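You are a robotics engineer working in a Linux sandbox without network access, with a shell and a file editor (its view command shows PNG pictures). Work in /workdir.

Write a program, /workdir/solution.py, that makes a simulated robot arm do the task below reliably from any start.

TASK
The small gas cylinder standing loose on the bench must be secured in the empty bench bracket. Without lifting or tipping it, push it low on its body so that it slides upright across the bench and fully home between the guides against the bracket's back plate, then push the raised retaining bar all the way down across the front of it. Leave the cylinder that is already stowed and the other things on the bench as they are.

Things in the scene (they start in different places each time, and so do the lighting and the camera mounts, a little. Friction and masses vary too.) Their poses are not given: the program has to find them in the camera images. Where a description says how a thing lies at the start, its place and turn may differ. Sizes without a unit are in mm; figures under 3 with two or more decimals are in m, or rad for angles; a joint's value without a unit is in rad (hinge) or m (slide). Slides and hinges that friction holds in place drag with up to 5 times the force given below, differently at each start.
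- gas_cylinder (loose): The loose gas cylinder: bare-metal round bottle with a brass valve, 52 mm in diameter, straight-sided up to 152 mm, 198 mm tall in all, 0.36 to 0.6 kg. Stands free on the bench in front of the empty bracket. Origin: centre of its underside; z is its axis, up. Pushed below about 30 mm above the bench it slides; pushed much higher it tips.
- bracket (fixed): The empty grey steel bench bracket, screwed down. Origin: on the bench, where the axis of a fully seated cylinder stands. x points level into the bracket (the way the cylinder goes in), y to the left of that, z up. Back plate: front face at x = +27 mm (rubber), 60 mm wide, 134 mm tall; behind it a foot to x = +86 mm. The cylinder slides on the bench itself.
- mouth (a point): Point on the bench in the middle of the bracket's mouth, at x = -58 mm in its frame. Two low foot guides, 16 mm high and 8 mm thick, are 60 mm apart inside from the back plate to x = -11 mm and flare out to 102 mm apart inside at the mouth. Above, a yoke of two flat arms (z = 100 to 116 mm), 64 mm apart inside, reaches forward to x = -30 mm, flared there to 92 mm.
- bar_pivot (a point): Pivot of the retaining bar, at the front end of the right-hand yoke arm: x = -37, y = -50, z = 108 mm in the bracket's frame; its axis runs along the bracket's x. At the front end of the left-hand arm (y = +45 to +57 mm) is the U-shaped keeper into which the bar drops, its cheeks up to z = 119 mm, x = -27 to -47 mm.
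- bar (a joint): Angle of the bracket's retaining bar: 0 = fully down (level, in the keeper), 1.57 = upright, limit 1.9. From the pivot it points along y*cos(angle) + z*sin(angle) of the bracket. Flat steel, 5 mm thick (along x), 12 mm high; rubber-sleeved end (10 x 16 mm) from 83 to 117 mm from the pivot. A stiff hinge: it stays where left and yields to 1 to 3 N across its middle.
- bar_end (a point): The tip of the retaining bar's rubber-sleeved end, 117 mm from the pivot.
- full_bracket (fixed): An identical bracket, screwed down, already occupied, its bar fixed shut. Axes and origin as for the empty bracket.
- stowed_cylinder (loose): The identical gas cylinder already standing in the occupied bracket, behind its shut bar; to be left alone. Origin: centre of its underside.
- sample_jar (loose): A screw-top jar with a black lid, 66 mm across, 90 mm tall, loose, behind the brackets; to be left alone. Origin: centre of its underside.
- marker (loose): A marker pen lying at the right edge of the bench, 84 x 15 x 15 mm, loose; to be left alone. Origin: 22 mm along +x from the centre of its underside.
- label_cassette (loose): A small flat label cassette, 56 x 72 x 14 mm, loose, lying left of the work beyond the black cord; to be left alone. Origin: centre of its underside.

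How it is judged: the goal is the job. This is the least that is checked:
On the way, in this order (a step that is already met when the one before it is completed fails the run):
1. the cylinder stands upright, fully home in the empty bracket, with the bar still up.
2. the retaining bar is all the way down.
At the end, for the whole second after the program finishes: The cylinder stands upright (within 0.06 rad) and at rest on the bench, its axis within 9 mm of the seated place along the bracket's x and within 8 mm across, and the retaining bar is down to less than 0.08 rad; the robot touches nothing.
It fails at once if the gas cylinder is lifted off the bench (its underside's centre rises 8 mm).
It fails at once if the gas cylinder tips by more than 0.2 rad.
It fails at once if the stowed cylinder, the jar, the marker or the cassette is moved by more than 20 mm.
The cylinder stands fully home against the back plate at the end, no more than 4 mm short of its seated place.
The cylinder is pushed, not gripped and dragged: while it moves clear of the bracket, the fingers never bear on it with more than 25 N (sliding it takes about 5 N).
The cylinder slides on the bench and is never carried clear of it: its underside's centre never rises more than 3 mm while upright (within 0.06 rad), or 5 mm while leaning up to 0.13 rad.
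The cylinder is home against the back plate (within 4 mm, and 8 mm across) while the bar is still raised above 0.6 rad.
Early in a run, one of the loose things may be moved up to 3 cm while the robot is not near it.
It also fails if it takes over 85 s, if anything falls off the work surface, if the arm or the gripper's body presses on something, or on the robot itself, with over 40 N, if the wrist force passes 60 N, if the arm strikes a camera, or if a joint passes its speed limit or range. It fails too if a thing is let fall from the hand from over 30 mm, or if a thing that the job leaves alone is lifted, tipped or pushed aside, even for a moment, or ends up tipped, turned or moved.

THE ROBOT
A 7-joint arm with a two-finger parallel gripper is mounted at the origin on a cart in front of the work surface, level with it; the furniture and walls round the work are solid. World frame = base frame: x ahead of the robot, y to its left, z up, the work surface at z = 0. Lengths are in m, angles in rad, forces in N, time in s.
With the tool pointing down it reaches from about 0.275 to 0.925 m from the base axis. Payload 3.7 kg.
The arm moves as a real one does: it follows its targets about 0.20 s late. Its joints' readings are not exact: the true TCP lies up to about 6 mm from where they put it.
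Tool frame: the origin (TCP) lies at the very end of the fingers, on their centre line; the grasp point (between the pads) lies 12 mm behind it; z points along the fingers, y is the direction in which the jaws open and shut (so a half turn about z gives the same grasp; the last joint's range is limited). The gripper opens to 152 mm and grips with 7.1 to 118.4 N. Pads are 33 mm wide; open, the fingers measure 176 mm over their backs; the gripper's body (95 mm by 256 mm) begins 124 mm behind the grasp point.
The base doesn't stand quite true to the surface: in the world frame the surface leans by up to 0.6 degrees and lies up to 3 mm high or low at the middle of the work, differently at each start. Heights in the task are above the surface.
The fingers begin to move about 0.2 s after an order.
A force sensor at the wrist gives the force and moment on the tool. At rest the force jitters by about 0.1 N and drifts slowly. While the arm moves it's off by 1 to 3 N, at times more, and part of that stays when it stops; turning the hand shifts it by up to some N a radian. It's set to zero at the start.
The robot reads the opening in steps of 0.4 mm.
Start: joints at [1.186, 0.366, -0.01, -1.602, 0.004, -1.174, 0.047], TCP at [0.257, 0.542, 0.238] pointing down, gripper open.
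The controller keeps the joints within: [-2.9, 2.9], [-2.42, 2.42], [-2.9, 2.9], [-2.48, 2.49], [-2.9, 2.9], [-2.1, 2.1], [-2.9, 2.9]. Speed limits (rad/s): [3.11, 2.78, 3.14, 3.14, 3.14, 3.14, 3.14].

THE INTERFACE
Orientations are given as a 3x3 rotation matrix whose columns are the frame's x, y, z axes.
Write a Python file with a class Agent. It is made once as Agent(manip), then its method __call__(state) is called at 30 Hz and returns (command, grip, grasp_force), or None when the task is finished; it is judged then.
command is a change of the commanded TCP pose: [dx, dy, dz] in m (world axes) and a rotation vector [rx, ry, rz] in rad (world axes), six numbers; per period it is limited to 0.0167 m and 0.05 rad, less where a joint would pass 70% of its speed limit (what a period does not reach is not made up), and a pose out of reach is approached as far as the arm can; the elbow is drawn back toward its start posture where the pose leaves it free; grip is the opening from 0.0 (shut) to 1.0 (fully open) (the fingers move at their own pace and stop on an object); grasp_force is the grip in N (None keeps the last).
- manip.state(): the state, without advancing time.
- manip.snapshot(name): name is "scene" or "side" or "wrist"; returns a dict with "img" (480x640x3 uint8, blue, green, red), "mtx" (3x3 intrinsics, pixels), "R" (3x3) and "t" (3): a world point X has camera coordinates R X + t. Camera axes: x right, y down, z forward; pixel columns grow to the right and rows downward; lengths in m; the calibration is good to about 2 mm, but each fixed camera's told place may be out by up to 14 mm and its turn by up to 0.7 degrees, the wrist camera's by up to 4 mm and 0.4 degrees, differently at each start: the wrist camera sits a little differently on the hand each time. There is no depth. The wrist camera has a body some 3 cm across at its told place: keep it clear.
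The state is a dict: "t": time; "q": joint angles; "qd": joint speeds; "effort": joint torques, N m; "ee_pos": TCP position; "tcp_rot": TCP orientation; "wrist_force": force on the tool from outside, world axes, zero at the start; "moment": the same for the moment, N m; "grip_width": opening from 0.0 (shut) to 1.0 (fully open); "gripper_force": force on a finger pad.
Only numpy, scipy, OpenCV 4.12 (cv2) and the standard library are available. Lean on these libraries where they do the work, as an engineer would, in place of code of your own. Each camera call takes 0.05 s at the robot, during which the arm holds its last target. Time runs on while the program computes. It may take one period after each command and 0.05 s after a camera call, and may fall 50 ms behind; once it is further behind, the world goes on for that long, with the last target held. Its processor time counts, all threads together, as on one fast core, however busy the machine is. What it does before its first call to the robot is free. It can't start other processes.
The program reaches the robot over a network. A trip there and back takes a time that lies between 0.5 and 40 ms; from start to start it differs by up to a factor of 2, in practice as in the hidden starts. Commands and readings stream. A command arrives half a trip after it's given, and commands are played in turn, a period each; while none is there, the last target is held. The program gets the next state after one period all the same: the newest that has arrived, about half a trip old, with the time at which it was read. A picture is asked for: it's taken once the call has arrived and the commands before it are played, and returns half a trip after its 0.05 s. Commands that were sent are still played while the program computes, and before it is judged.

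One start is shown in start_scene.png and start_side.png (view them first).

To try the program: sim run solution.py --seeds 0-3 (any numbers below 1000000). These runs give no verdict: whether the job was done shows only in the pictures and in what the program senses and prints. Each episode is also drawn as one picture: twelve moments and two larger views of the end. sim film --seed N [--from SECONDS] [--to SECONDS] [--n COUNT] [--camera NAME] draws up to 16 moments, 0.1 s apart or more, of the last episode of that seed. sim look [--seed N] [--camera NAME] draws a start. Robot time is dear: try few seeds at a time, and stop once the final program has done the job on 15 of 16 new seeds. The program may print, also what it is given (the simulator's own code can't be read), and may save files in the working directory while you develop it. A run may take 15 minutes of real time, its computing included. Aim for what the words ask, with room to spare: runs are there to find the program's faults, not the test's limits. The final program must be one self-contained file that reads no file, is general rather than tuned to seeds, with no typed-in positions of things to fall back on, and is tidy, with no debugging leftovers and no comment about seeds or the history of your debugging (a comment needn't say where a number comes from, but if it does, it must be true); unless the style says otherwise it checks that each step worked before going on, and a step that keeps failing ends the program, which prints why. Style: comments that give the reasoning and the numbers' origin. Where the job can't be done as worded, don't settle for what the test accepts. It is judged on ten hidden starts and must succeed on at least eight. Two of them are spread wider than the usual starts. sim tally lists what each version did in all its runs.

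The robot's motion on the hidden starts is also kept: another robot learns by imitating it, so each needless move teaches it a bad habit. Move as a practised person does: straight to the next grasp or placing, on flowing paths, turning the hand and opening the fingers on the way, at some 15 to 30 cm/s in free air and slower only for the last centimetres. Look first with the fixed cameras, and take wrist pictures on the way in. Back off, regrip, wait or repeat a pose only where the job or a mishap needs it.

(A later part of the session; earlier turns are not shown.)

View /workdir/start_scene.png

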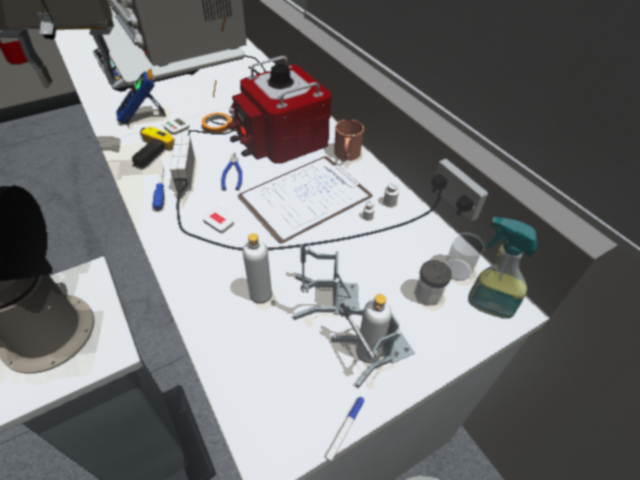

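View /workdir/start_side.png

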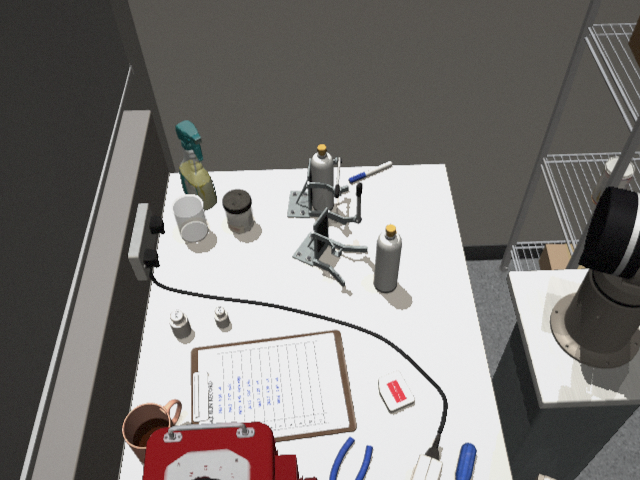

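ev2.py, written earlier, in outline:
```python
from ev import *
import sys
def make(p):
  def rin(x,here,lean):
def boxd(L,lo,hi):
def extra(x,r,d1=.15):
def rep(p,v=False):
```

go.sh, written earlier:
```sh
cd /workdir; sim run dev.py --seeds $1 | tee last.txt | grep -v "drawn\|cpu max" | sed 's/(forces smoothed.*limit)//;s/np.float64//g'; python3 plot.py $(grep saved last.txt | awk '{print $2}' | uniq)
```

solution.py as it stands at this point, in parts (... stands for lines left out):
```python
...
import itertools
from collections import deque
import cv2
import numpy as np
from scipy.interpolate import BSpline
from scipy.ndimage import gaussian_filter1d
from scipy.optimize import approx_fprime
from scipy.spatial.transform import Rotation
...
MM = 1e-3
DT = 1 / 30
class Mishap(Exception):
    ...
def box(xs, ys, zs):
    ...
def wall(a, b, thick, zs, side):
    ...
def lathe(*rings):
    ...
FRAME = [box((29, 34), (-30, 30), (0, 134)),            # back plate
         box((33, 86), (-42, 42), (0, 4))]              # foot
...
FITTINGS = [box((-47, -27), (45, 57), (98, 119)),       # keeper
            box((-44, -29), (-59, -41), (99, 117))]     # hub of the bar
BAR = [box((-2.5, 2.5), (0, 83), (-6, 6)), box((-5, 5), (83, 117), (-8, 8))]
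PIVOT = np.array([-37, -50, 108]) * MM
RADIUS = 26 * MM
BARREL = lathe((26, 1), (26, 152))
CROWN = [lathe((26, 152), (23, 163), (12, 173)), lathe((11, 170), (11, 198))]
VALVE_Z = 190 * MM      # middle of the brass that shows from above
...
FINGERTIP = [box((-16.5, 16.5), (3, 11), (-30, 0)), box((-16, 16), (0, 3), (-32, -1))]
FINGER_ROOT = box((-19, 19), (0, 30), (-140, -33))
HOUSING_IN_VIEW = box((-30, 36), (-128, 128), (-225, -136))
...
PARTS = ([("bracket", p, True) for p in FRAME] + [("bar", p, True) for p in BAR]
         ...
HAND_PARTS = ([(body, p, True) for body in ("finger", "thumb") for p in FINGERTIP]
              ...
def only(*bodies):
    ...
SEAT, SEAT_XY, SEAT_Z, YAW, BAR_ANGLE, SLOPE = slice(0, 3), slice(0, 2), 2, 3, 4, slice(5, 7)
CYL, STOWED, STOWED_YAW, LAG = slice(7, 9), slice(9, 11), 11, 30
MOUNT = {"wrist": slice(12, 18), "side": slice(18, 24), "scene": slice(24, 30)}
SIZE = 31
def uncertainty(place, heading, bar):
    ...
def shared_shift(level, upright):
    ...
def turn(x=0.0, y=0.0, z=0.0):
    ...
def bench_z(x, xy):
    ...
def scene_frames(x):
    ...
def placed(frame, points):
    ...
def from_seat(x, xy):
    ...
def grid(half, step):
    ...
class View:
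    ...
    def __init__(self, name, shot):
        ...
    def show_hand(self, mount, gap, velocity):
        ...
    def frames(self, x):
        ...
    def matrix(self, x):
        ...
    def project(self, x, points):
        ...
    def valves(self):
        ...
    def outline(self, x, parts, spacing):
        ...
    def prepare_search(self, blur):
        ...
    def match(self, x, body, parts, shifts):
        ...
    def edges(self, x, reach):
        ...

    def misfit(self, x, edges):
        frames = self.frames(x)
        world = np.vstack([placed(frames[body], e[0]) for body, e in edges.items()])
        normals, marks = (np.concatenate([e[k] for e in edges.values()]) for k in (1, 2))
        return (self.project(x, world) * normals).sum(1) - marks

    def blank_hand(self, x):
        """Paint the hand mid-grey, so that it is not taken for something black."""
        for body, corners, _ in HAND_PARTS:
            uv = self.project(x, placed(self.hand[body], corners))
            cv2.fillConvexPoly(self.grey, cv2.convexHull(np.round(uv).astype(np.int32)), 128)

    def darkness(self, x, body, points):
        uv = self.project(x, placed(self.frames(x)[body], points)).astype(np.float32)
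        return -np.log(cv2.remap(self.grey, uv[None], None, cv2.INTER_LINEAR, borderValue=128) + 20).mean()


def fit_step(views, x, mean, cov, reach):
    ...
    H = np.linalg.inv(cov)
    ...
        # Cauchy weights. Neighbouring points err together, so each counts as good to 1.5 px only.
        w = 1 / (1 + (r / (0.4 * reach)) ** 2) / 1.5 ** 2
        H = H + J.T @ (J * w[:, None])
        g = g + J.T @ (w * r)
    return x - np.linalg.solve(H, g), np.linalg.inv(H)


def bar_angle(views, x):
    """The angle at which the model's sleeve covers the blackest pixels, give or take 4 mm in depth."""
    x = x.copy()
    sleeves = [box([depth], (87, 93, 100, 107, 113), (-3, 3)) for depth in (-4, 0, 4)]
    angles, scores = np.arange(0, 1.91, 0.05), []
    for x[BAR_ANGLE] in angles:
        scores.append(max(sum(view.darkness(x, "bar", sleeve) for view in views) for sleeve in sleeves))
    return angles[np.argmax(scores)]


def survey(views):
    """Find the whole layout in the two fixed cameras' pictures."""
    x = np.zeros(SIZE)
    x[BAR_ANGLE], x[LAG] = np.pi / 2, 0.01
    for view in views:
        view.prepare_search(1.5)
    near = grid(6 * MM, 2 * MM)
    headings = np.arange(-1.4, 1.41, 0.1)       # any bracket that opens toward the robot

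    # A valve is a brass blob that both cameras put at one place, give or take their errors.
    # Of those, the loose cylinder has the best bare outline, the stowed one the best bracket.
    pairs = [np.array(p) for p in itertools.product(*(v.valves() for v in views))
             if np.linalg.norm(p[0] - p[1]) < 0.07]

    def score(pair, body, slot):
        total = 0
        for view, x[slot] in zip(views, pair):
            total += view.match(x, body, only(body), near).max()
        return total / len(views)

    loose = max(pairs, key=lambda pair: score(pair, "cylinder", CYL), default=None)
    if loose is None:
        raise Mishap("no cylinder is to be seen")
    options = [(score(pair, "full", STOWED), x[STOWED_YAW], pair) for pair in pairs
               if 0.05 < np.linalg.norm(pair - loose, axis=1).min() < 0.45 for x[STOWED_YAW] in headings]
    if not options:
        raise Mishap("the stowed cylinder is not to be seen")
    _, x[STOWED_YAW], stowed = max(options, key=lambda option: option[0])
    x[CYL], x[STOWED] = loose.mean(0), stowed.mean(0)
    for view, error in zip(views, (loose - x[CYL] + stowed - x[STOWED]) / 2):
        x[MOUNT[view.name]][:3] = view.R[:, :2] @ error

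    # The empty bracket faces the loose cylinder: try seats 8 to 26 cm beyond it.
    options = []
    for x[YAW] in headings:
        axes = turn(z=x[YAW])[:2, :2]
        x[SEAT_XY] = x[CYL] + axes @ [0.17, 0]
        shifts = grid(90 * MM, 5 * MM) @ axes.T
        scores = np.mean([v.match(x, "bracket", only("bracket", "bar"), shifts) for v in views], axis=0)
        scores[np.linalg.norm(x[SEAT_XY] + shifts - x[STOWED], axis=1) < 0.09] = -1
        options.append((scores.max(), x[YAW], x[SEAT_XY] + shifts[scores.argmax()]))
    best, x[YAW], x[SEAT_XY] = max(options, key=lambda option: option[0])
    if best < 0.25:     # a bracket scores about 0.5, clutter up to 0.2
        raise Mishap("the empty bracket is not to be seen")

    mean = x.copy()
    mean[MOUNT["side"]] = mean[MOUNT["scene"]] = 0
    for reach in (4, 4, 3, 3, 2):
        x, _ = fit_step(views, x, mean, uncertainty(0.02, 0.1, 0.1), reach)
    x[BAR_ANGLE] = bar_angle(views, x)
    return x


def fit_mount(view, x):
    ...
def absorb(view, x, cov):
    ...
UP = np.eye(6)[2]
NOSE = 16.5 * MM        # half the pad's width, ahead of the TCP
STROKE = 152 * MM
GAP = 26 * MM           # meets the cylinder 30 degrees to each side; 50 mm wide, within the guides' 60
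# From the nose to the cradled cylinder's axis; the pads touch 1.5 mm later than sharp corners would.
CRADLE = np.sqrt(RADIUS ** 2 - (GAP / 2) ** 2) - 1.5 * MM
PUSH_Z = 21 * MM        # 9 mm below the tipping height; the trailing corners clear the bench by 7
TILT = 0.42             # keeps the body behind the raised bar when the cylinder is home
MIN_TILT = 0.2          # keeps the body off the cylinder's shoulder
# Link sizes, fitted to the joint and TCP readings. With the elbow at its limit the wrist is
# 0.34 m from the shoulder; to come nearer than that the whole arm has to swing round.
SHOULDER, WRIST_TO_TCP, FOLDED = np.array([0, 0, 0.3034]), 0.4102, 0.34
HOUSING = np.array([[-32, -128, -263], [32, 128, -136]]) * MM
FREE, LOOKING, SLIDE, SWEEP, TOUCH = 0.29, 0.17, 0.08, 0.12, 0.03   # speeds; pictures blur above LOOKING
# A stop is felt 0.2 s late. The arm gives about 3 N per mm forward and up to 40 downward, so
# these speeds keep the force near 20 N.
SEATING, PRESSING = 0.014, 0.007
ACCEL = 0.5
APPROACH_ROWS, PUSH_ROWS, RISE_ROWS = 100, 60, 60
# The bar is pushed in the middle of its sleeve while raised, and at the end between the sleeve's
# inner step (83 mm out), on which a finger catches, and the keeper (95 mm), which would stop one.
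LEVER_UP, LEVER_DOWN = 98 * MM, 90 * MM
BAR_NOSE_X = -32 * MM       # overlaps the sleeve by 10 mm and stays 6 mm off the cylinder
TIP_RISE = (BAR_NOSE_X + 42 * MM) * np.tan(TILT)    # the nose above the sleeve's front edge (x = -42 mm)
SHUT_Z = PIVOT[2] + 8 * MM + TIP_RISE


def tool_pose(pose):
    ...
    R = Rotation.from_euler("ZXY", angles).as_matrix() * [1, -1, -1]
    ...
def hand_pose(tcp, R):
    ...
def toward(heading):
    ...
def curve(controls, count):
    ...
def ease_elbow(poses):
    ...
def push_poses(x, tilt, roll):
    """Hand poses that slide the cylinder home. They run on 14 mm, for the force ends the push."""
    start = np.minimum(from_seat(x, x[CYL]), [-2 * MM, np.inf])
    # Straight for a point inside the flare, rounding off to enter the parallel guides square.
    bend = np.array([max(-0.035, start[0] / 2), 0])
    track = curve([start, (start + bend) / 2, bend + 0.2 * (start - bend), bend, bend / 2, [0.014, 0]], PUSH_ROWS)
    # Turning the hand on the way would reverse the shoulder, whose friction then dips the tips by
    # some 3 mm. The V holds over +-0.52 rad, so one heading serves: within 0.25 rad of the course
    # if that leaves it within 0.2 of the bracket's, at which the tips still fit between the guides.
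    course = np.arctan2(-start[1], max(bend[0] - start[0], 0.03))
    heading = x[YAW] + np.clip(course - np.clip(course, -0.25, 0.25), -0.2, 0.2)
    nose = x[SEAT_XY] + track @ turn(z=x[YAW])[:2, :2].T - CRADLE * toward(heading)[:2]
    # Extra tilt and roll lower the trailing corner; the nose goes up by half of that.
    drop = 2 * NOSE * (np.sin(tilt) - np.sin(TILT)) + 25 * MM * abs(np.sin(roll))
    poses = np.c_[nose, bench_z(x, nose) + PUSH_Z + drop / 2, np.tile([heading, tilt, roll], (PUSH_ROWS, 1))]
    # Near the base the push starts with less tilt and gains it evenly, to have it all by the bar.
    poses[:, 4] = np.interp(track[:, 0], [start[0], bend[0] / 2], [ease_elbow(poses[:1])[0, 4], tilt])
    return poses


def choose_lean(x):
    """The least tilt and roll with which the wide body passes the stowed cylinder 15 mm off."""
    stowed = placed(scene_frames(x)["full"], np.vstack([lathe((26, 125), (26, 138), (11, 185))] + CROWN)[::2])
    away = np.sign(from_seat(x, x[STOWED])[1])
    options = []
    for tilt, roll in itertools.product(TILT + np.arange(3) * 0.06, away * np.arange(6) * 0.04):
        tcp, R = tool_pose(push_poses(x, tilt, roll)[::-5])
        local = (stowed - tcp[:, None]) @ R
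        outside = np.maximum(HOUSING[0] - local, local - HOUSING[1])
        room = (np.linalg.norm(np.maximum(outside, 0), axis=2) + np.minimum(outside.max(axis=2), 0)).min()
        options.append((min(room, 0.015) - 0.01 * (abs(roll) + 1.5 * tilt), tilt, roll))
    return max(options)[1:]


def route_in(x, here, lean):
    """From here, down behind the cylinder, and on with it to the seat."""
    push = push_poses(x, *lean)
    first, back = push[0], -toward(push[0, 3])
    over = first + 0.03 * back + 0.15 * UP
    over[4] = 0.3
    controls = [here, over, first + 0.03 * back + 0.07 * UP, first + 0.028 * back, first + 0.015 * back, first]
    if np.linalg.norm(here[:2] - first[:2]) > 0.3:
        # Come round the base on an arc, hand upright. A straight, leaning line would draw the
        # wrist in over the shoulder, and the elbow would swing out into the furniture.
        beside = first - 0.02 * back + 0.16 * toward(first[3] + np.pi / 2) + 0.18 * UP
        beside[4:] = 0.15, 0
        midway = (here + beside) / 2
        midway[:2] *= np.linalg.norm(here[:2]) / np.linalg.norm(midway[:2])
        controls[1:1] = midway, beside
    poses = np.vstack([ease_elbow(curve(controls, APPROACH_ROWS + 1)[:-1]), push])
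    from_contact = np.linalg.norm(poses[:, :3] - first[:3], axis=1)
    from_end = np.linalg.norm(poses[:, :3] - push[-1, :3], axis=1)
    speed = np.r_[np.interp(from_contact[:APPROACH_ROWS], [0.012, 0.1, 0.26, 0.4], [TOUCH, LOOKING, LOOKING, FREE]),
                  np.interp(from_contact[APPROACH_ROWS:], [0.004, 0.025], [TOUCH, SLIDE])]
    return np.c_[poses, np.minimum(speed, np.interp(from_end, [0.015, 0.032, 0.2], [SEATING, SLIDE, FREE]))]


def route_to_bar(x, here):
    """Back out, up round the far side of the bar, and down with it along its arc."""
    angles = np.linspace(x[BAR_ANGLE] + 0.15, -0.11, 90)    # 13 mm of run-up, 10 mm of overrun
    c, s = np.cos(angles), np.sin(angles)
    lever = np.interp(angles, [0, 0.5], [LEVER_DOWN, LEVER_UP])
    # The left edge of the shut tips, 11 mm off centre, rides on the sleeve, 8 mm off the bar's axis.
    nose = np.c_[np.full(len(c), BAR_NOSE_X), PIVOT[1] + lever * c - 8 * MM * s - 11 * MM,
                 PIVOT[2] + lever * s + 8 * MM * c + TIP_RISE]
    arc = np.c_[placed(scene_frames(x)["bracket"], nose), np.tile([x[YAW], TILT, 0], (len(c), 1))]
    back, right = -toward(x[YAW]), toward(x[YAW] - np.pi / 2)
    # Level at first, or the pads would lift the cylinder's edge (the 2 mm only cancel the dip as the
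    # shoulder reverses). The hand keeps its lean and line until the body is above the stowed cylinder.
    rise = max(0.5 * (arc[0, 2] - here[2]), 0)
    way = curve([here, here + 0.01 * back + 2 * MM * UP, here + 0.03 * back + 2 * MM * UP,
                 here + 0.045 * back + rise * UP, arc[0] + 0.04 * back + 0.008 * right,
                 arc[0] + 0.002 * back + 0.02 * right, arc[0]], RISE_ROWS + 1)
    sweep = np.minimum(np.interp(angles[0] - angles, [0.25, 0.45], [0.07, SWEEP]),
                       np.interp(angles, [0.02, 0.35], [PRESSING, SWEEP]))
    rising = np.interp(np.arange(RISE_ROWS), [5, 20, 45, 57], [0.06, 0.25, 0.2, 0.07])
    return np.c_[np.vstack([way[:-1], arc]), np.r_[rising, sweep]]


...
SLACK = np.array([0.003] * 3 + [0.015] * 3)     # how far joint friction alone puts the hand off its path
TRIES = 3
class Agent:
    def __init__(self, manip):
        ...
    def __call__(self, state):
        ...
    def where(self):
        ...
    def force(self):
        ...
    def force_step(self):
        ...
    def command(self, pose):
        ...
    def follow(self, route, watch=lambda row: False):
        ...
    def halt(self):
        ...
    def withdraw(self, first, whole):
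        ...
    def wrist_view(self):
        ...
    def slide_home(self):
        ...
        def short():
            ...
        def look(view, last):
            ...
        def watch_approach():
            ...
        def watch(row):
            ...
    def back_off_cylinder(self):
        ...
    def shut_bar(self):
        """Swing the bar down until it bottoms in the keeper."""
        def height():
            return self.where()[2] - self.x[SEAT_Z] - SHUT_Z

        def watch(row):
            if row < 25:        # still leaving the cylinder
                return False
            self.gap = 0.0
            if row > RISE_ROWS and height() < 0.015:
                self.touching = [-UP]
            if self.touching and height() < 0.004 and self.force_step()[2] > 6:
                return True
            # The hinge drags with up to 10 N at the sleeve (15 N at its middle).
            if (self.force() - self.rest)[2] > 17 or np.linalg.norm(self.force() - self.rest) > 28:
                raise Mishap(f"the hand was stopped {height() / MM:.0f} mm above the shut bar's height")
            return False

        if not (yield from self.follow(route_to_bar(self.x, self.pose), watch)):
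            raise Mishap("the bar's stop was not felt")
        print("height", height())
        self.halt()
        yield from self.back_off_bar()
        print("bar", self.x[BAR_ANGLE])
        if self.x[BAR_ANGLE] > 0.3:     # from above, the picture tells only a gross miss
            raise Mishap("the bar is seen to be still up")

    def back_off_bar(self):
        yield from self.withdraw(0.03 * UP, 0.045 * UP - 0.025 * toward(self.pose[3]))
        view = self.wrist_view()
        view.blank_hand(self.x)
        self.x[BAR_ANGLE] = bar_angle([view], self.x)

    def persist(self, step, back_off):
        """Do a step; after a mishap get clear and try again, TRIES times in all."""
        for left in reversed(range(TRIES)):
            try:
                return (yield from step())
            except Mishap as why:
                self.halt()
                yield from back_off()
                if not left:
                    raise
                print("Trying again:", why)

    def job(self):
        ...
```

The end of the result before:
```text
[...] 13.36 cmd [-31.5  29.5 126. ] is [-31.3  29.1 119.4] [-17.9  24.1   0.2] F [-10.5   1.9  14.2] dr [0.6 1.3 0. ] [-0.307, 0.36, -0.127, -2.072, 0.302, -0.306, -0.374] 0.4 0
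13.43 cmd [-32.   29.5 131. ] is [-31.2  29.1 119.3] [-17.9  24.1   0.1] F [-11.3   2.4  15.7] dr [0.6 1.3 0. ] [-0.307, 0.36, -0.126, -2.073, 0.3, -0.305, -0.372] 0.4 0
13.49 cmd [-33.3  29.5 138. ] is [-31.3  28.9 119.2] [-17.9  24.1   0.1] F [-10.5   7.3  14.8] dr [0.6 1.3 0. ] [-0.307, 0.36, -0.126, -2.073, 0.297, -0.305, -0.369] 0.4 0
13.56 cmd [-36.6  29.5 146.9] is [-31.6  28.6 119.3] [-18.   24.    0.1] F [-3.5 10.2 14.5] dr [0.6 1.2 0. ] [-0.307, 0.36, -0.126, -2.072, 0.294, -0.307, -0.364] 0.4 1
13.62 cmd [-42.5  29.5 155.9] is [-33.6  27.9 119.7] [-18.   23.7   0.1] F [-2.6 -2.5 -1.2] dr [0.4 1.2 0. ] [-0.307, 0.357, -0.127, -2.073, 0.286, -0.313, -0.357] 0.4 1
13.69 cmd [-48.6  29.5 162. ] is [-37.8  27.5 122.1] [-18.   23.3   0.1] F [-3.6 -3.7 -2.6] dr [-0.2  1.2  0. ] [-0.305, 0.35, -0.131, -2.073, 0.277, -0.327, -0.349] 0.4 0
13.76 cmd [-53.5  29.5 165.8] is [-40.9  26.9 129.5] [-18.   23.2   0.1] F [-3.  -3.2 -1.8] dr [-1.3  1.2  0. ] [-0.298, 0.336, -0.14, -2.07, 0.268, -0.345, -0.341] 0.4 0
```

```bash
cd /workdir; python3 - <<'E'
s=open('solution.py').read()
def rep(a,b):
    global s
    assert s.count(a)==1,(s.count(a),a)
    s=s.replace(a,b)
a=s.index('    def blank_hand');b=s.index('    def darkness');s=s[:a]+s[b:]
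a=s.index('def bar_angle');b=s.index('def survey')
s=s[:a]+'''def bar_angle(views, x):
    """The angle at which the model's sleeve covers the blackest pixels."""
    x = x.copy()
    sleeve = box([0], (87, 93, 100, 107, 113), (-3, 3))
    angles, scores = np.arange(0.6, 1.91, 0.05), []
    for x[BAR_ANGLE] in angles:
        scores.append(sum(view.darkness(x, "bar", sleeve) for view in views))
    return angles[np.argmax(scores)]


'''+s[b:]
a=s.index('        print("bar"');b=s.index('    def back_off_bar');s=s[:a]+'\n'+s[b:]
a=s.index('        view = self.wrist_view()\n        view.blank');b=s.index('    def persist');s=s[:a]+'\n'+s[b:]
rep("height() < 0.004","height() < 0.003")
rep("LEVER_UP, LEVER_DOWN = 98 * MM, 90 * MM","LEVER_UP, LEVER_DOWN = 96 * MM, 89 * MM")
rep("np.interp(angles, [0, 0.5], [LEVER_DOWN","np.interp(angles, [0.2, 0.7], [LEVER_DOWN")
rep("MIN_TILT = 0.2          # keeps the body off the cylinder's shoulder","MIN_TILT = 0.16         # at landing; grows to 0.2 by the touch, which keeps the body off the cylinder\nRUN_IN = 28 * MM        # the hand lands this far behind the place of the touch")
rep('''    """Hand poses that slide the cylinder home. They run on 14 mm, for the force ends the push."""''','''    """The landing pose, and the poses from the touch onward that slide the cylinder home.

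    They run on 14 mm past the seat, for it is the force that ends the push.
    """''')
a=s.index('    # Near the base the push starts');b=s.index('def choose_lean')
s=s[:a]+'''    # The tips sag about 1 mm as they take the load, so they are ordered up by as much.
    poses[:, 2] -= np.interp(track[:, 0] - start[0], [0, 0.012], [1 * MM, 0])
    # Near the base the hand lands with less tilt and gains it evenly, to have it all by the bar.
    # No joint then has to start from rest, and stick, just as the cylinder is met.
    landing = ease_elbow(poses[:1] - RUN_IN * toward(heading))[0]
    poses[:, 4] = np.interp(track[:, 0], [start[0] - RUN_IN, bend[0] / 2], [landing[4], tilt])
    return landing, poses


'''+s[b:]
rep("push_poses(x, tilt, roll)[::-5]","push_poses(x, tilt, roll)[1][::-5]")
rep('''    push = push_poses(x, *lean)
    first, back = push[0], -toward(push[0, 3])
    over = first + 0.03 * back + 0.15 * UP
''','''    landing, push = push_poses(x, *lean)
    first = push[0]
    over = landing + 0.15 * UP
''')
rep("first + 0.03 * back + 0.07 * UP, first + 0.028 * back, first + 0.015 * back, first]","landing + 0.07 * UP, landing, (landing + first) / 2, first]")
rep("first - 0.02 * back + 0.16","first + 0.02 * toward(first[3]) + 0.16")
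rep("    over[4] = 0.3\n","    over[4] = 0.3       # enough tilt to show the bracket's mouth to the wrist camera\n")
open('solution.py','w').write(s)
E
OMP_NUM_THREADS=1 python3 -c "
from ev2 import *
rep(None)"; sh go.sh 102,103,105-108
```

View /workdir/m.png

```text
med [ 0.08  0.58 -2.41  0.46  1.11 -0.04  0.01  5.58] min [-0.17  0.4  -2.48  0.12  0.58 -0.21 -0.01  5.03] max [ 0.3   1.03 -2.27  1.7   2.46  0.03  0.04  6.33] bad 1
   clear,vis1,vis2,z2,z1 med [15.36  0.9   0.4   0.13  0.19] min [14.22  0.5   0.    0.12  0.19]
seed 102: ran (19.62 s, 0.33 s of it while the program computed)
  peaks : {'wrist_N': 33.15, 'joint_speed': 0.36}
  printed:
    Trying again: the cylinder was stopped 123 mm short of its seat
    short -0.0023888058790583963 ((0.42), (-0.0))
    height -0.0008153307559910783
    Done: the cylinder is home and the bar is down.
    saved bcd99
     0.00 [ 0.5352 -0.192  -0.0003 -0.4461  1.5   ] cyl [ 0.4103 -0.1003] st [ 0.035  -0.1705] slope [-0.  2.] lag 10.0 0.0
     3.66 [ 0.5389 -0.1802 -0.0044 -0.4519  1.5   ] cyl [ 0.4126 -0.0889] st [ 0.0368 -0.1708] slope [-3.  3.] lag 10.0 1.0
     4.74 [ 0.5382 -0.1801 -0.0036 -0.4525  1.5   ] cyl [ 0.412  -0.0888] st [ 0.0372 -0.1705] slope [-6.  1.] lag 7.0 1.0
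seed 103: ran (15.31 s, 0.33 s of it while the program computed)
  peaks : {'wrist_N': 25.19, 'joint_speed': 0.38}
  printed:
    short -0.0018537308845494455 ((0.42), (0.12))
    height -0.0013131199772495744
    Done: the cylinder is home and the bar is down.
    saved 63106
     0.00 [ 0.5135 -0.3107 -0.0021 -0.2895  1.25  ] cyl [ 0.3789 -0.2846] st [-0.0551  0.1547] slope [ 2. -1.] lag 10.0 0.0
     4.28 [ 0.5224 -0.3047 -0.0061 -0.2858  1.25  ] cyl [ 0.3871 -0.2798] st [-0.0547  0.1538] slope [ 0. -0.] lag 10.0 1.0
     5.35 [ 0.5235 -0.3044 -0.0049 -0.2848  1.2499] cyl [ 0.388  -0.2795] st [-0.0547  0.1541] slope [0. 1.] lag 9.0 1.0
seed 105: ran (15.76 s, 0.37 s of it while the program computed)
  peaks : {'wrist_N': 19.6, 'joint_speed': 0.24}
  printed:
    short -0.0019119803858333624 ((0.42), (-0.0))
    height -0.00017384260780055338
    Done: the cylinder is home and the bar is down.
    saved e77a1
     0.00 [ 0.6693 -0.2388 -0.0005 -0.394   1.55  ] cyl [ 0.5131 -0.1859] st [-0.1263 -0.198 ] slope [-1. -1.] lag 10.0 0.0
     4.01 [ 0.6723 -0.2308 -0.0024 -0.3923  1.55  ] cyl [ 0.5141 -0.1801] st [-0.1258 -0.1985] slope [-6. -0.] lag 10.0 1.0
     5.08 [ 0.6714 -0.2305 -0.0019 -0.3913  1.55  ] cyl [ 0.5134 -0.1799] st [-0.1257 -0.1983] slope [-6. -1.] lag 9.0 1.0
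seed 106: ran (16.23 s, 0.33 s of it while the program computed)
  peaks : {'wrist_N': 14.76, 'joint_speed': 0.31}
  printed:
    short -0.0015294625816393084 ((0.42), (0.0))
    height -0.001314332217256478
    Done: the cylinder is home and the bar is down.
    saved 1203e
     0.00 [ 0.5225 -0.3838 -0.0006 -0.4117  1.35  ] cyl [ 0.3606 -0.33  ] st [-0.055   0.2015] slope [ 3. -2.] lag 10.0 0.0
     4.48 [ 0.5251 -0.3773 -0.0048 -0.4032  1.35  ] cyl [ 0.363  -0.3251] st [-0.054   0.2016] slope [3. 4.] lag 10.0 1.0
     5.53 [ 0.5251 -0.3774 -0.0038 -0.4025  1.35  ] cyl [ 0.363  -0.3251] st [-0.0539  0.2018] slope [3. 6.] lag 7.0 1.0
seed 107: ran (15.82 s, 0.32 s of it while the program computed)
  peaks : {'wrist_N': 23.08, 'joint_speed': 0.25}
  printed:
    short -0.0020566914190875835 ((0.42), (-0.0))
    height -0.002086293074841622
    Done: the cylinder is home and the bar is down.
    saved 5e9b0
     0.00 [ 0.5956 -0.2196 -0.0036 -0.3216  1.55  ] cyl [ 0.438  -0.1523] st [-0.0668 -0.1703] slope [ 1. -2.] lag 10.0 0.0
     3.82 [ 0.5895 -0.2157 -0.0038 -0.3202  1.55  ] cyl [ 0.431  -0.1496] st [-0.0671 -0.1707] slope [-2. -0.] lag 10.0 1.0
     4.87 [ 0.5884 -0.2155 -0.0025 -0.3212  1.55  ] cyl [ 0.4299 -0.1493] st [-0.067  -0.1705] slope [-5. -1.] lag 5.0 1.0
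seed 108: ran (15.63 s, 0.31 s of it while the program computed)
  peaks : {'wrist_N': 19.47, 'joint_speed': 0.26}
  printed:
    short -0.0019409412202994643 ((0.42), (-0.12))
    height -0.0012400675164577213
    Done: the cylinder is home and the bar is down.
    saved de19b
     0.00 [ 0.549  -0.2645 -0.001  -0.4548  1.4   ] cyl [ 0.4105 -0.1611] st [-0.0421 -0.1516] slope [3. 0.] lag 10.0 0.0
     3.83 [ 0.5527 -0.2619 -0.0014 -0.4419  1.4   ] cyl [ 0.412  -0.1602] st [-0.0436 -0.1517] slope [5. 3.] lag 10.0 1.0
     4.88 [ 0.552  -0.2624 -0.0006 -0.4424  1.4   ] cyl [ 0.4111 -0.1607] st [-0.0426 -0.1517] slope [3. 3.] lag 5.0 1.0
6 run
```

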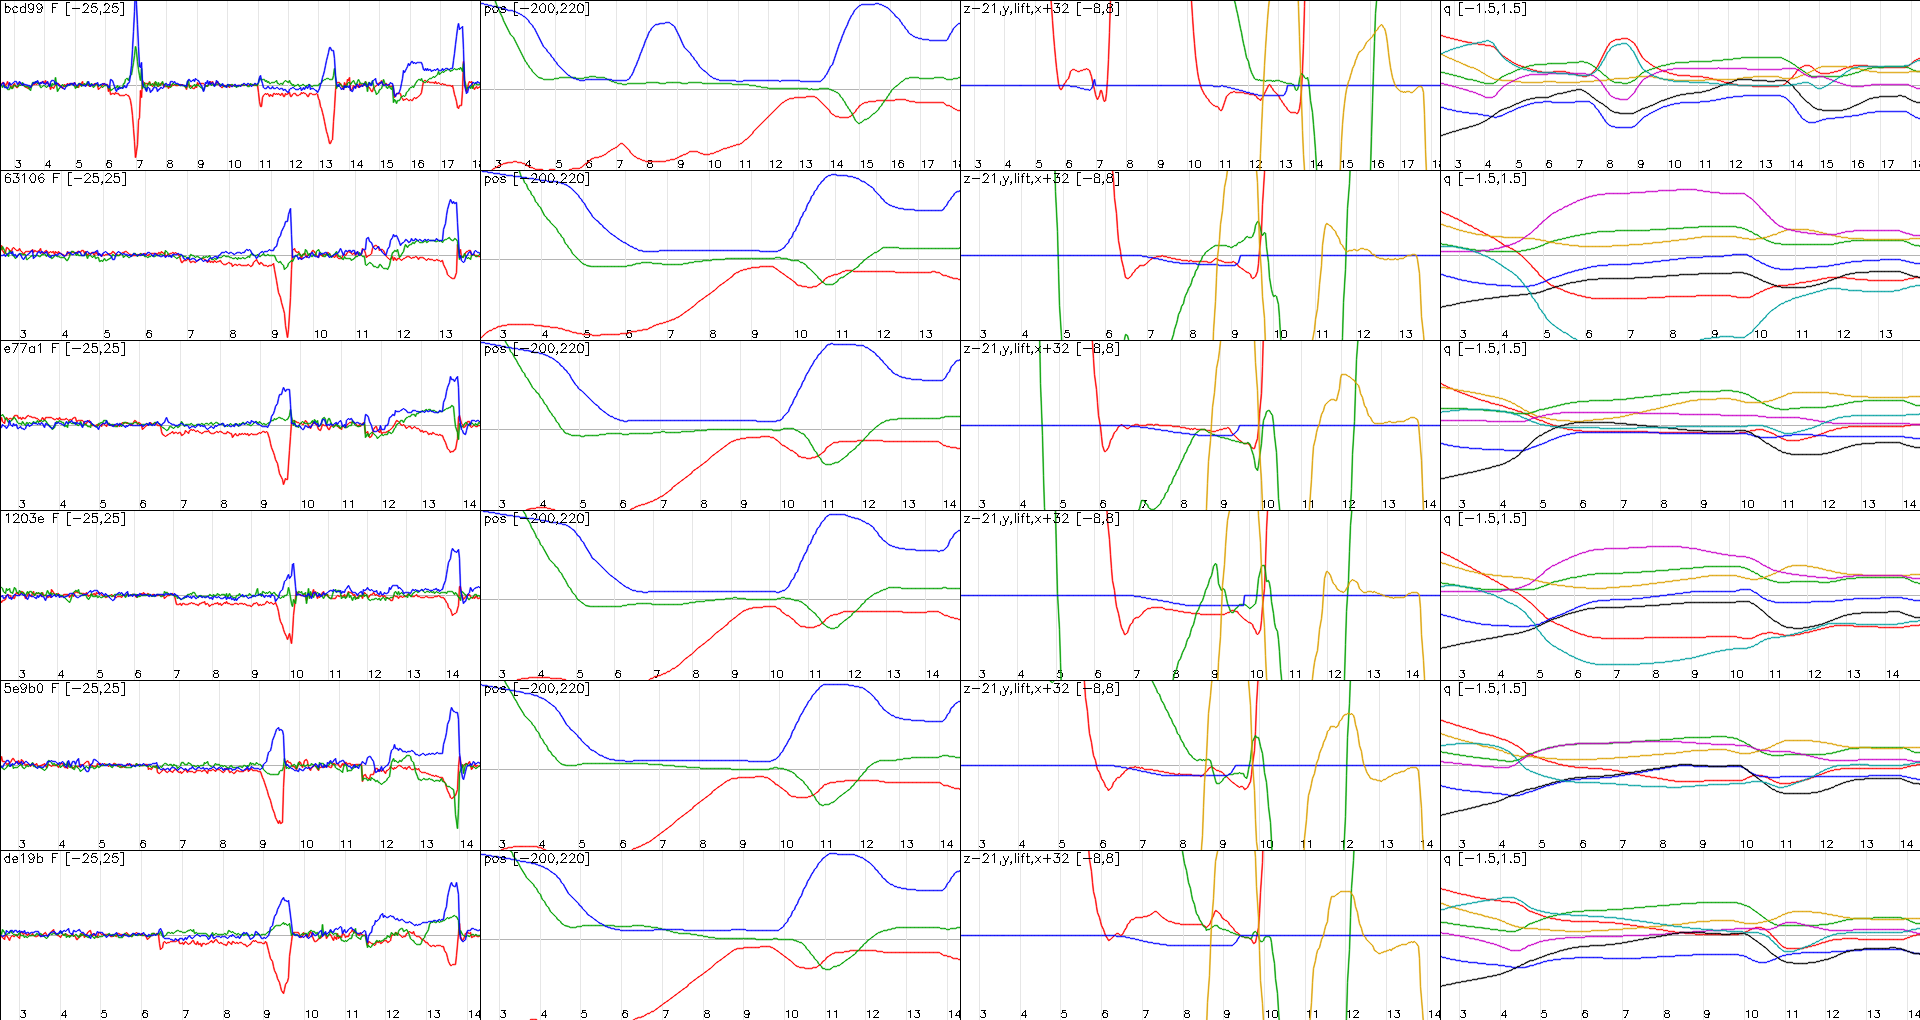

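```bash
cd /workdir; python3 an.py bcd99 6.3 7.3 1; python3 - <<'E'
import pickle,numpy as np
np.set_printoptions(precision=3,suppress=True,linewidth=200)
d=pickle.load(open('/workdir/runs/bcd99.pkl','rb'))
for st,p,dr,_ in d['log']:
    if 6.3<st['t']<7.2: print(round(st['t'],2),np.degrees(p[3:]),st['qd'],st['effort'].round(1))
E
```

```text
 6.31 cmd [-163.9   25.    22.8] is [-169.9   30.2   23.4] [-26.   11.6   0.2] F [-1.9 -0.  -1.4] dr [ 0.2 -0.3 -0.2] [0.234, 0.378, -0.307, -2.427, 0.205, -0.168, 0.212] 26.0 0
 6.34 cmd [-162.4   24.6   22.8] is [-169.4   29.5   23.4] [-26.   11.8   0.1] F [-2.1 -0.  -2. ] dr [ 0.2 -0.2 -0.2] [0.235, 0.379, -0.309, -2.428, 0.205, -0.163, 0.211] 26.0 0
 6.38 cmd [-160.7   24.2   22.9] is [-168.7   28.8   23.4] [-26.   12.    0.1] F [-2.2  0.6 -1. ] dr [ 0.2 -0.2 -0.2] [0.235, 0.38, -0.31, -2.43, 0.206, -0.159, 0.21] 26.0 1
 6.41 cmd [-158.9   23.8   22.9] is [-168.1   28.3   23.4] [-26.   12.1   0.1] F [-2.  -0.2 -1.4] dr [ 0.2 -0.1 -0.2] [0.235, 0.381, -0.311, -2.431, 0.206, -0.155, 0.209] 26.0 1
 6.44 cmd [-156.9   23.4   23. ] is [-167.4   28.    23.4] [-25.9  12.2   0. ] F [-2.7  0.3 -0.7] dr [ 0.3 -0.1 -0.3] [0.235, 0.381, -0.312, -2.431, 0.206, -0.152, 0.208] 26.0 1
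 6.47 cmd [-154.8   22.9   22.9] is [-166.5   27.8   23.4] [-25.9  12.4   0. ] F [-2.6 -0.1 -1.1] dr [ 0.3 -0.1 -0.3] [0.235, 0.382, -0.312, -2.432, 0.206, -0.148, 0.207] 26.0 0
 6.51 cmd [-152.6   22.4   22.9] is [-165.6   27.8   23.4] [-25.8  12.5   0. ] F [-2.6  0.1 -0.7] dr [ 0.3 -0.  -0.3] [0.235, 0.383, -0.312, -2.432, 0.206, -0.145, 0.206] 26.0 0
 6.54 cmd [-150.1   21.8   22.9] is [-164.5   27.9   23.4] [-25.7  12.7   0. ] F [-2.7 -0.3 -1.1] dr [ 0.3  0.1 -0.3] [0.235, 0.383, -0.312, -2.432, 0.206, -0.142, 0.204] 26.0 0
 6.58 cmd [-147.5   21.2   22.9] is [-163.3   28.    23.5] [-25.6  12.8   0. ] F [-2.6  1.2 -0.7] dr [ 0.4  0.1 -0.4] [0.235, 0.384, -0.312, -2.432, 0.206, -0.138, 0.203] 26.0 0
 6.61 cmd [-144.9   20.6   22.9] is [-161.9   27.6   23.5] [-25.6  13.   -0. ] F [-2.7  1.3 -0.1] dr [ 0.4  0.2 -0.4] [0.234, 0.385, -0.312, -2.432, 0.206, -0.135, 0.201] 26.0 0
 6.64 cmd [-142.3   20.    22.9] is [-160.5   26.9   23.5] [-25.6  13.2  -0. ] F [-2.5  2.5 -0.7] dr [ 0.4  0.3 -0.4] [0.232, 0.386, -0.312, -2.432, 0.206, -0.131, 0.2] 26.0 1
 6.67 cmd [-139.7   19.5   22.9] is [-158.8   25.9   23.5] [-25.7  13.3  -0. ] F [-2.3  2.8 -0.7] dr [ 0.4  0.3 -0.4] [0.229, 0.388, -0.312, -2.432, 0.206, -0.127, 0.198] 26.0 0
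 6.71 cmd [-137.1   18.9   22.8] is [-157.1   24.6   23.5] [-25.8  13.5  -0.1] F [-2.7  2.7  0.4] dr [ 0.5  0.3 -0.5] [0.225, 0.389, -0.312, -2.432, 0.206, -0.122, 0.196] 26.0 1
 6.74 cmd [-134.5   18.3   22.8] is [-155.3   22.9   23.4] [-25.9  13.7  -0.1] F [-2.6  2.2  0.3] dr [ 0.5  0.3 -0.5] [0.221, 0.39, -0.312, -2.432, 0.206, -0.118, 0.194] 26.0 0
 6.78 cmd [-131.9   17.7   22.8] is [-153.5   21.5   23.3] [-26.   13.9  -0.1] F [-3.2  3.1  1. ] dr [ 0.4  0.3 -0.5] [0.216, 0.392, -0.312, -2.432, 0.206, -0.113, 0.192] 26.0 1
 6.81 cmd [-129.3   17.1   22.8] is [-151.8   20.2   23.1] [-26.1  14.   -0.1] F [-4.2  3.5  3. ] dr [ 0.4  0.2 -0.5] [0.211, 0.393, -0.31, -2.432, 0.206, -0.109, 0.19] 26.0 1
 6.84 cmd [-126.7   16.5   22.8] is [-150.2   19.2   22.7] [-26.2  14.2  -0.1] F [-5.9  4.   5.7] dr [ 0.4  0.1 -0.4] [0.206, 0.395, -0.308, -2.432, 0.206, -0.104, 0.188] 26.0 0
 6.88 cmd [-124.1   15.9   22.8] is [-148.7   18.4   22.3] [-26.2  14.3  -0.2] F [-8.5  5.6 10.5] dr [ 0.3  0.1 -0.1] [0.201, 0.397, -0.306, -2.432, 0.206, -0.1, 0.185] 26.0 0
 6.91 cmd [-121.5   15.3   22.8] is [-147.3   17.6   21.9] [-26.2  14.4  -0.2] F [-12.5   7.4  15.7] dr [ 0.3 -0.   0.2] [0.196, 0.398, -0.303, -2.432, 0.206, -0.096, 0.183] 26.0 1
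 6.94 cmd [-118.9   14.7   22.8] is [-145.9   16.9   21.5] [-26.2  14.5  -0.2] F [-16.3   9.5  21.5] dr [ 0.2 -0.1  0.5] [0.191, 0.4, -0.301, -2.432, 0.206, -0.093, 0.181] 26.0 1
 6.97 cmd [-148.2   14.7   23.6] is [-144.7   16.2   21.1] [-26.2  14.6  -0.2] F [-21.   12.   28.8] dr [ 0.1 -0.2  0. ] [0.186, 0.401, -0.299, -2.432, 0.206, -0.089, 0.179] 26.0 0
 7.01 cmd [-149.3   14.7   23.7] is [-143.3   15.5   20.7] [-26.3  14.8  -0.2] F [-19.1  10.6  23.6] dr [-0.2 -0.2  0. ] [0.181, 0.403, -0.296, -2.432, 0.206, -0.085, 0.176] 26.0 0
 7.04 cmd [-151.    14.7   23.8] is [-141.4   14.8   20.6] [-26.3  14.9  -0.2] F [-17.2   7.6  17.7] dr [-0.5 -0.3  0. ] [0.177, 0.404, -0.294, -2.432, 0.206, -0.081, 0.175] 26.0 0
 7.08 cmd [-153.2   14.7   24.1] is [-138.7   14.1   20.7] [-26.3  15.2  -0.2] F [-10.1   5.3  11.2] dr [-0.7 -0.3  0. ] [0.172, 0.406, -0.293, -2.431, 0.205, -0.076, 0.173] 26.0 1
 7.11 cmd [-155.9   14.7   24.7] is [-136.7   13.4   20.9] [-26.3  15.3  -0.2] F [-9.   3.7  5.3] dr [-0.8 -0.3  0. ] [0.168, 0.406, -0.292, -2.429, 0.203, -0.075, 0.172] 26.0 0
 7.14 cmd [-159.1   14.7   25.8] is [-134.6   13.1   21.4] [-26.4  15.3  -0.1] F [-1.2  2.1  5.2] dr [-0.8 -0.3  0. ] [0.164, 0.406, -0.291, -2.426, 0.201, -0.077, 0.171] 26.0 0
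 7.17 cmd [-162.5   14.7   27.6] is [-134.3   12.7   21.3] [-26.4  15.2  -0.2] F [-3.2  5.7  6.6] dr [-0.8 -0.4  0. ] [0.16, 0.406, -0.29, -2.422, 0.2, -0.083, 0.17] 26.0 0
 7.21 cmd [-166.1   14.7   30.1] is [-135.2   12.3   21. ] [-26.4  14.9  -0.2] F [ 1.8 -0.1  0.3] dr [-0.9 -0.4  0. ] [0.158, 0.406, -0.289, -2.42, 0.199, -0.09, 0.17] 26.0 0
 7.24 cmd [-169.7   14.8   33.6] is [-136.9   11.9   20.5] [-26.4  14.5  -0.3] F [ 1.1  0.7 -0.6] dr [-0.9 -0.5  0. ] [0.157, 0.406, -0.289, -2.418, 0.197, -0.099, 0.17] 26.0 1
 7.28 cmd [-173.    14.8   38.1] is [-139.3   11.9   20.3] [-26.3  14.1  -0.3] F [ 0.4  1.4 -0.7] dr [-0.9 -0.5  0. ] [0.157, 0.405, -0.289, -2.417, 0.196, -0.108, 0.17] 26.0 0
6.31 [-25.928  12.727   0.   ] [ 0.042  0.025 -0.057 -0.057  0.019  0.154 -0.026] [ 12.9  -1.8 -13.5  -0.8   3.4   4.6  -0.8]
6.34 [-25.928  12.868   0.   ] [ 0.021  0.022 -0.044 -0.044  0.011  0.135 -0.028] [ 13.3  -1.4 -13.4  -0.7   3.4   4.7  -0.9]
6.38 [-25.928  13.02    0.   ] [ 0.006  0.02  -0.032 -0.034  0.004  0.118 -0.03 ] [ 13.8  -0.9 -13.5  -1.    3.4   4.6  -0.8]
6.41 [-25.928  13.185   0.   ] [ 0.001  0.019 -0.023 -0.024  0.001  0.106 -0.034] [ 11.1  -0.1 -13.6  -1.    3.5   4.8  -0.8]
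6.44 [-25.928  13.362   0.   ] [ 0.001  0.019 -0.014 -0.018 -0.     0.098 -0.035] [  5.1   0.6 -13.5  -0.7   3.3   5.1  -0.8]
6.47 [-25.928  13.554   0.   ] [ 0.     0.021 -0.006 -0.012 -0.     0.1   -0.035] [ -2.2   0.9 -13.7  -0.7   3.2   5.1  -0.8]
6.51 [-25.928  13.76    0.   ] [-0.     0.022 -0.    -0.004  0.001  0.101 -0.037] [-11.1   1.2 -13.5  -0.7   2.9   5.   -0.8]
6.54 [-25.928  13.984   0.   ] [-0.     0.026 -0.001 -0.    -0.     0.103 -0.04 ] [-21.6   1.4 -12.5  -0.7   2.6   5.1  -0.8]
6.58 [-25.928  14.22    0.   ] [-0.024  0.028 -0.001 -0.002 -0.     0.108 -0.046] [-24.6   1.8 -10.6   0.    2.2   5.1  -0.8]
6.61 [-25.928  14.456   0.   ] [-0.052  0.031  0.001  0.001  0.001  0.111 -0.051] [-24.9   2.2  -8.2   1.1   1.9   5.1  -0.7]
6.64 [-25.928  14.692   0.   ] [-0.078  0.032  0.001  0.001 -0.     0.118 -0.052] [-24.8   2.5  -5.3   2.4   1.5   5.1  -0.7]
6.67 [-25.928  14.928   0.   ] [-0.099  0.039  0.001 -0.001 -0.001  0.127 -0.054] [-24.6   2.7  -1.6   4.1   0.9   4.9  -0.7]
6.71 [-25.928  15.165   0.   ] [-0.119  0.042 -0.     0.001 -0.001  0.129 -0.058] [-24.2   2.7   2.7   6.2   0.4   5.   -0.7]
6.74 [-25.928  15.401   0.   ] [-0.136  0.044  0.004 -0.    -0.     0.135 -0.059] [-23.5   2.5   7.1   8.5  -0.3   4.9  -0.8]
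6.78 [-25.928  15.637   0.   ] [-0.146  0.047  0.031  0.001 -0.     0.137 -0.062] [-22.4   2.3   8.   11.2  -1.1   5.   -0.7]
6.81 [-25.928  15.874   0.   ] [-0.154  0.048  0.054 -0.    -0.     0.134 -0.066] [-21.9   2.1   7.4  14.3  -2.    5.   -0.7]
6.84 [-25.928  16.11    0.   ] [-0.156  0.05   0.07  -0.002 -0.001  0.13  -0.066] [-21.9   2.3   6.3  17.6  -2.8   5.4  -0.7]
6.88 [-25.928  16.346   0.   ] [-0.154  0.049  0.075  0.    -0.     0.122 -0.068] [-21.6   2.6   4.3  19.9  -3.2   5.9  -0.7]
6.91 [-25.928  16.583   0.   ] [-0.149  0.047  0.074 -0.     0.     0.115 -0.069] [-22.6   3.4   3.2  22.1  -3.7   6.6  -0.6]
6.94 [-25.928  16.819   0.   ] [-0.145  0.047  0.071 -0.001 -0.001  0.111 -0.069] [-23.8   4.7   2.4  24.5  -4.2   7.2  -0.5]
6.97 [-25.928  12.293   0.   ] [-0.138  0.042  0.07   0.001 -0.     0.105 -0.069] [-25.2   6.1   1.4  26.9  -4.7   7.9  -0.5]
7.01 [-25.928  12.226   0.   ] [-0.14   0.044  0.062  0.002 -0.001  0.132 -0.051] [-26.    6.8   0.7  29.6  -5.3   8.3  -0.5]
7.04 [-25.928  12.127   0.   ] [-0.138  0.047  0.051  0.024 -0.002  0.146 -0.054] [-24.1   5.1   1.7  28.7  -5.8   8.1  -0.6]
7.08 [-25.928  11.966   0.   ] [-0.137  0.039  0.04   0.051 -0.047  0.1   -0.046] [-22.2 -10.4   3.2  28.3  -5.1   5.5  -0.7]
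7.11 [-25.928  11.752   0.   ] [-0.131  0.004  0.038  0.07  -0.049 -0.005 -0.033] [-18.6 -26.    4.   26.2  -4.8   0.8  -0.7]
7.14 [-25.928  11.48    0.   ] [-0.109  0.     0.032  0.093 -0.055 -0.113 -0.028] [-13.3 -44.6   4.6  22.3  -4.5  -2.   -0.7]
7.17 [-25.928  11.168   0.   ] [-0.074 -0.003  0.027  0.085 -0.037 -0.216 -0.023] [-11.9 -61.9   3.7  19.5  -4.6  -1.4  -0.7]
```

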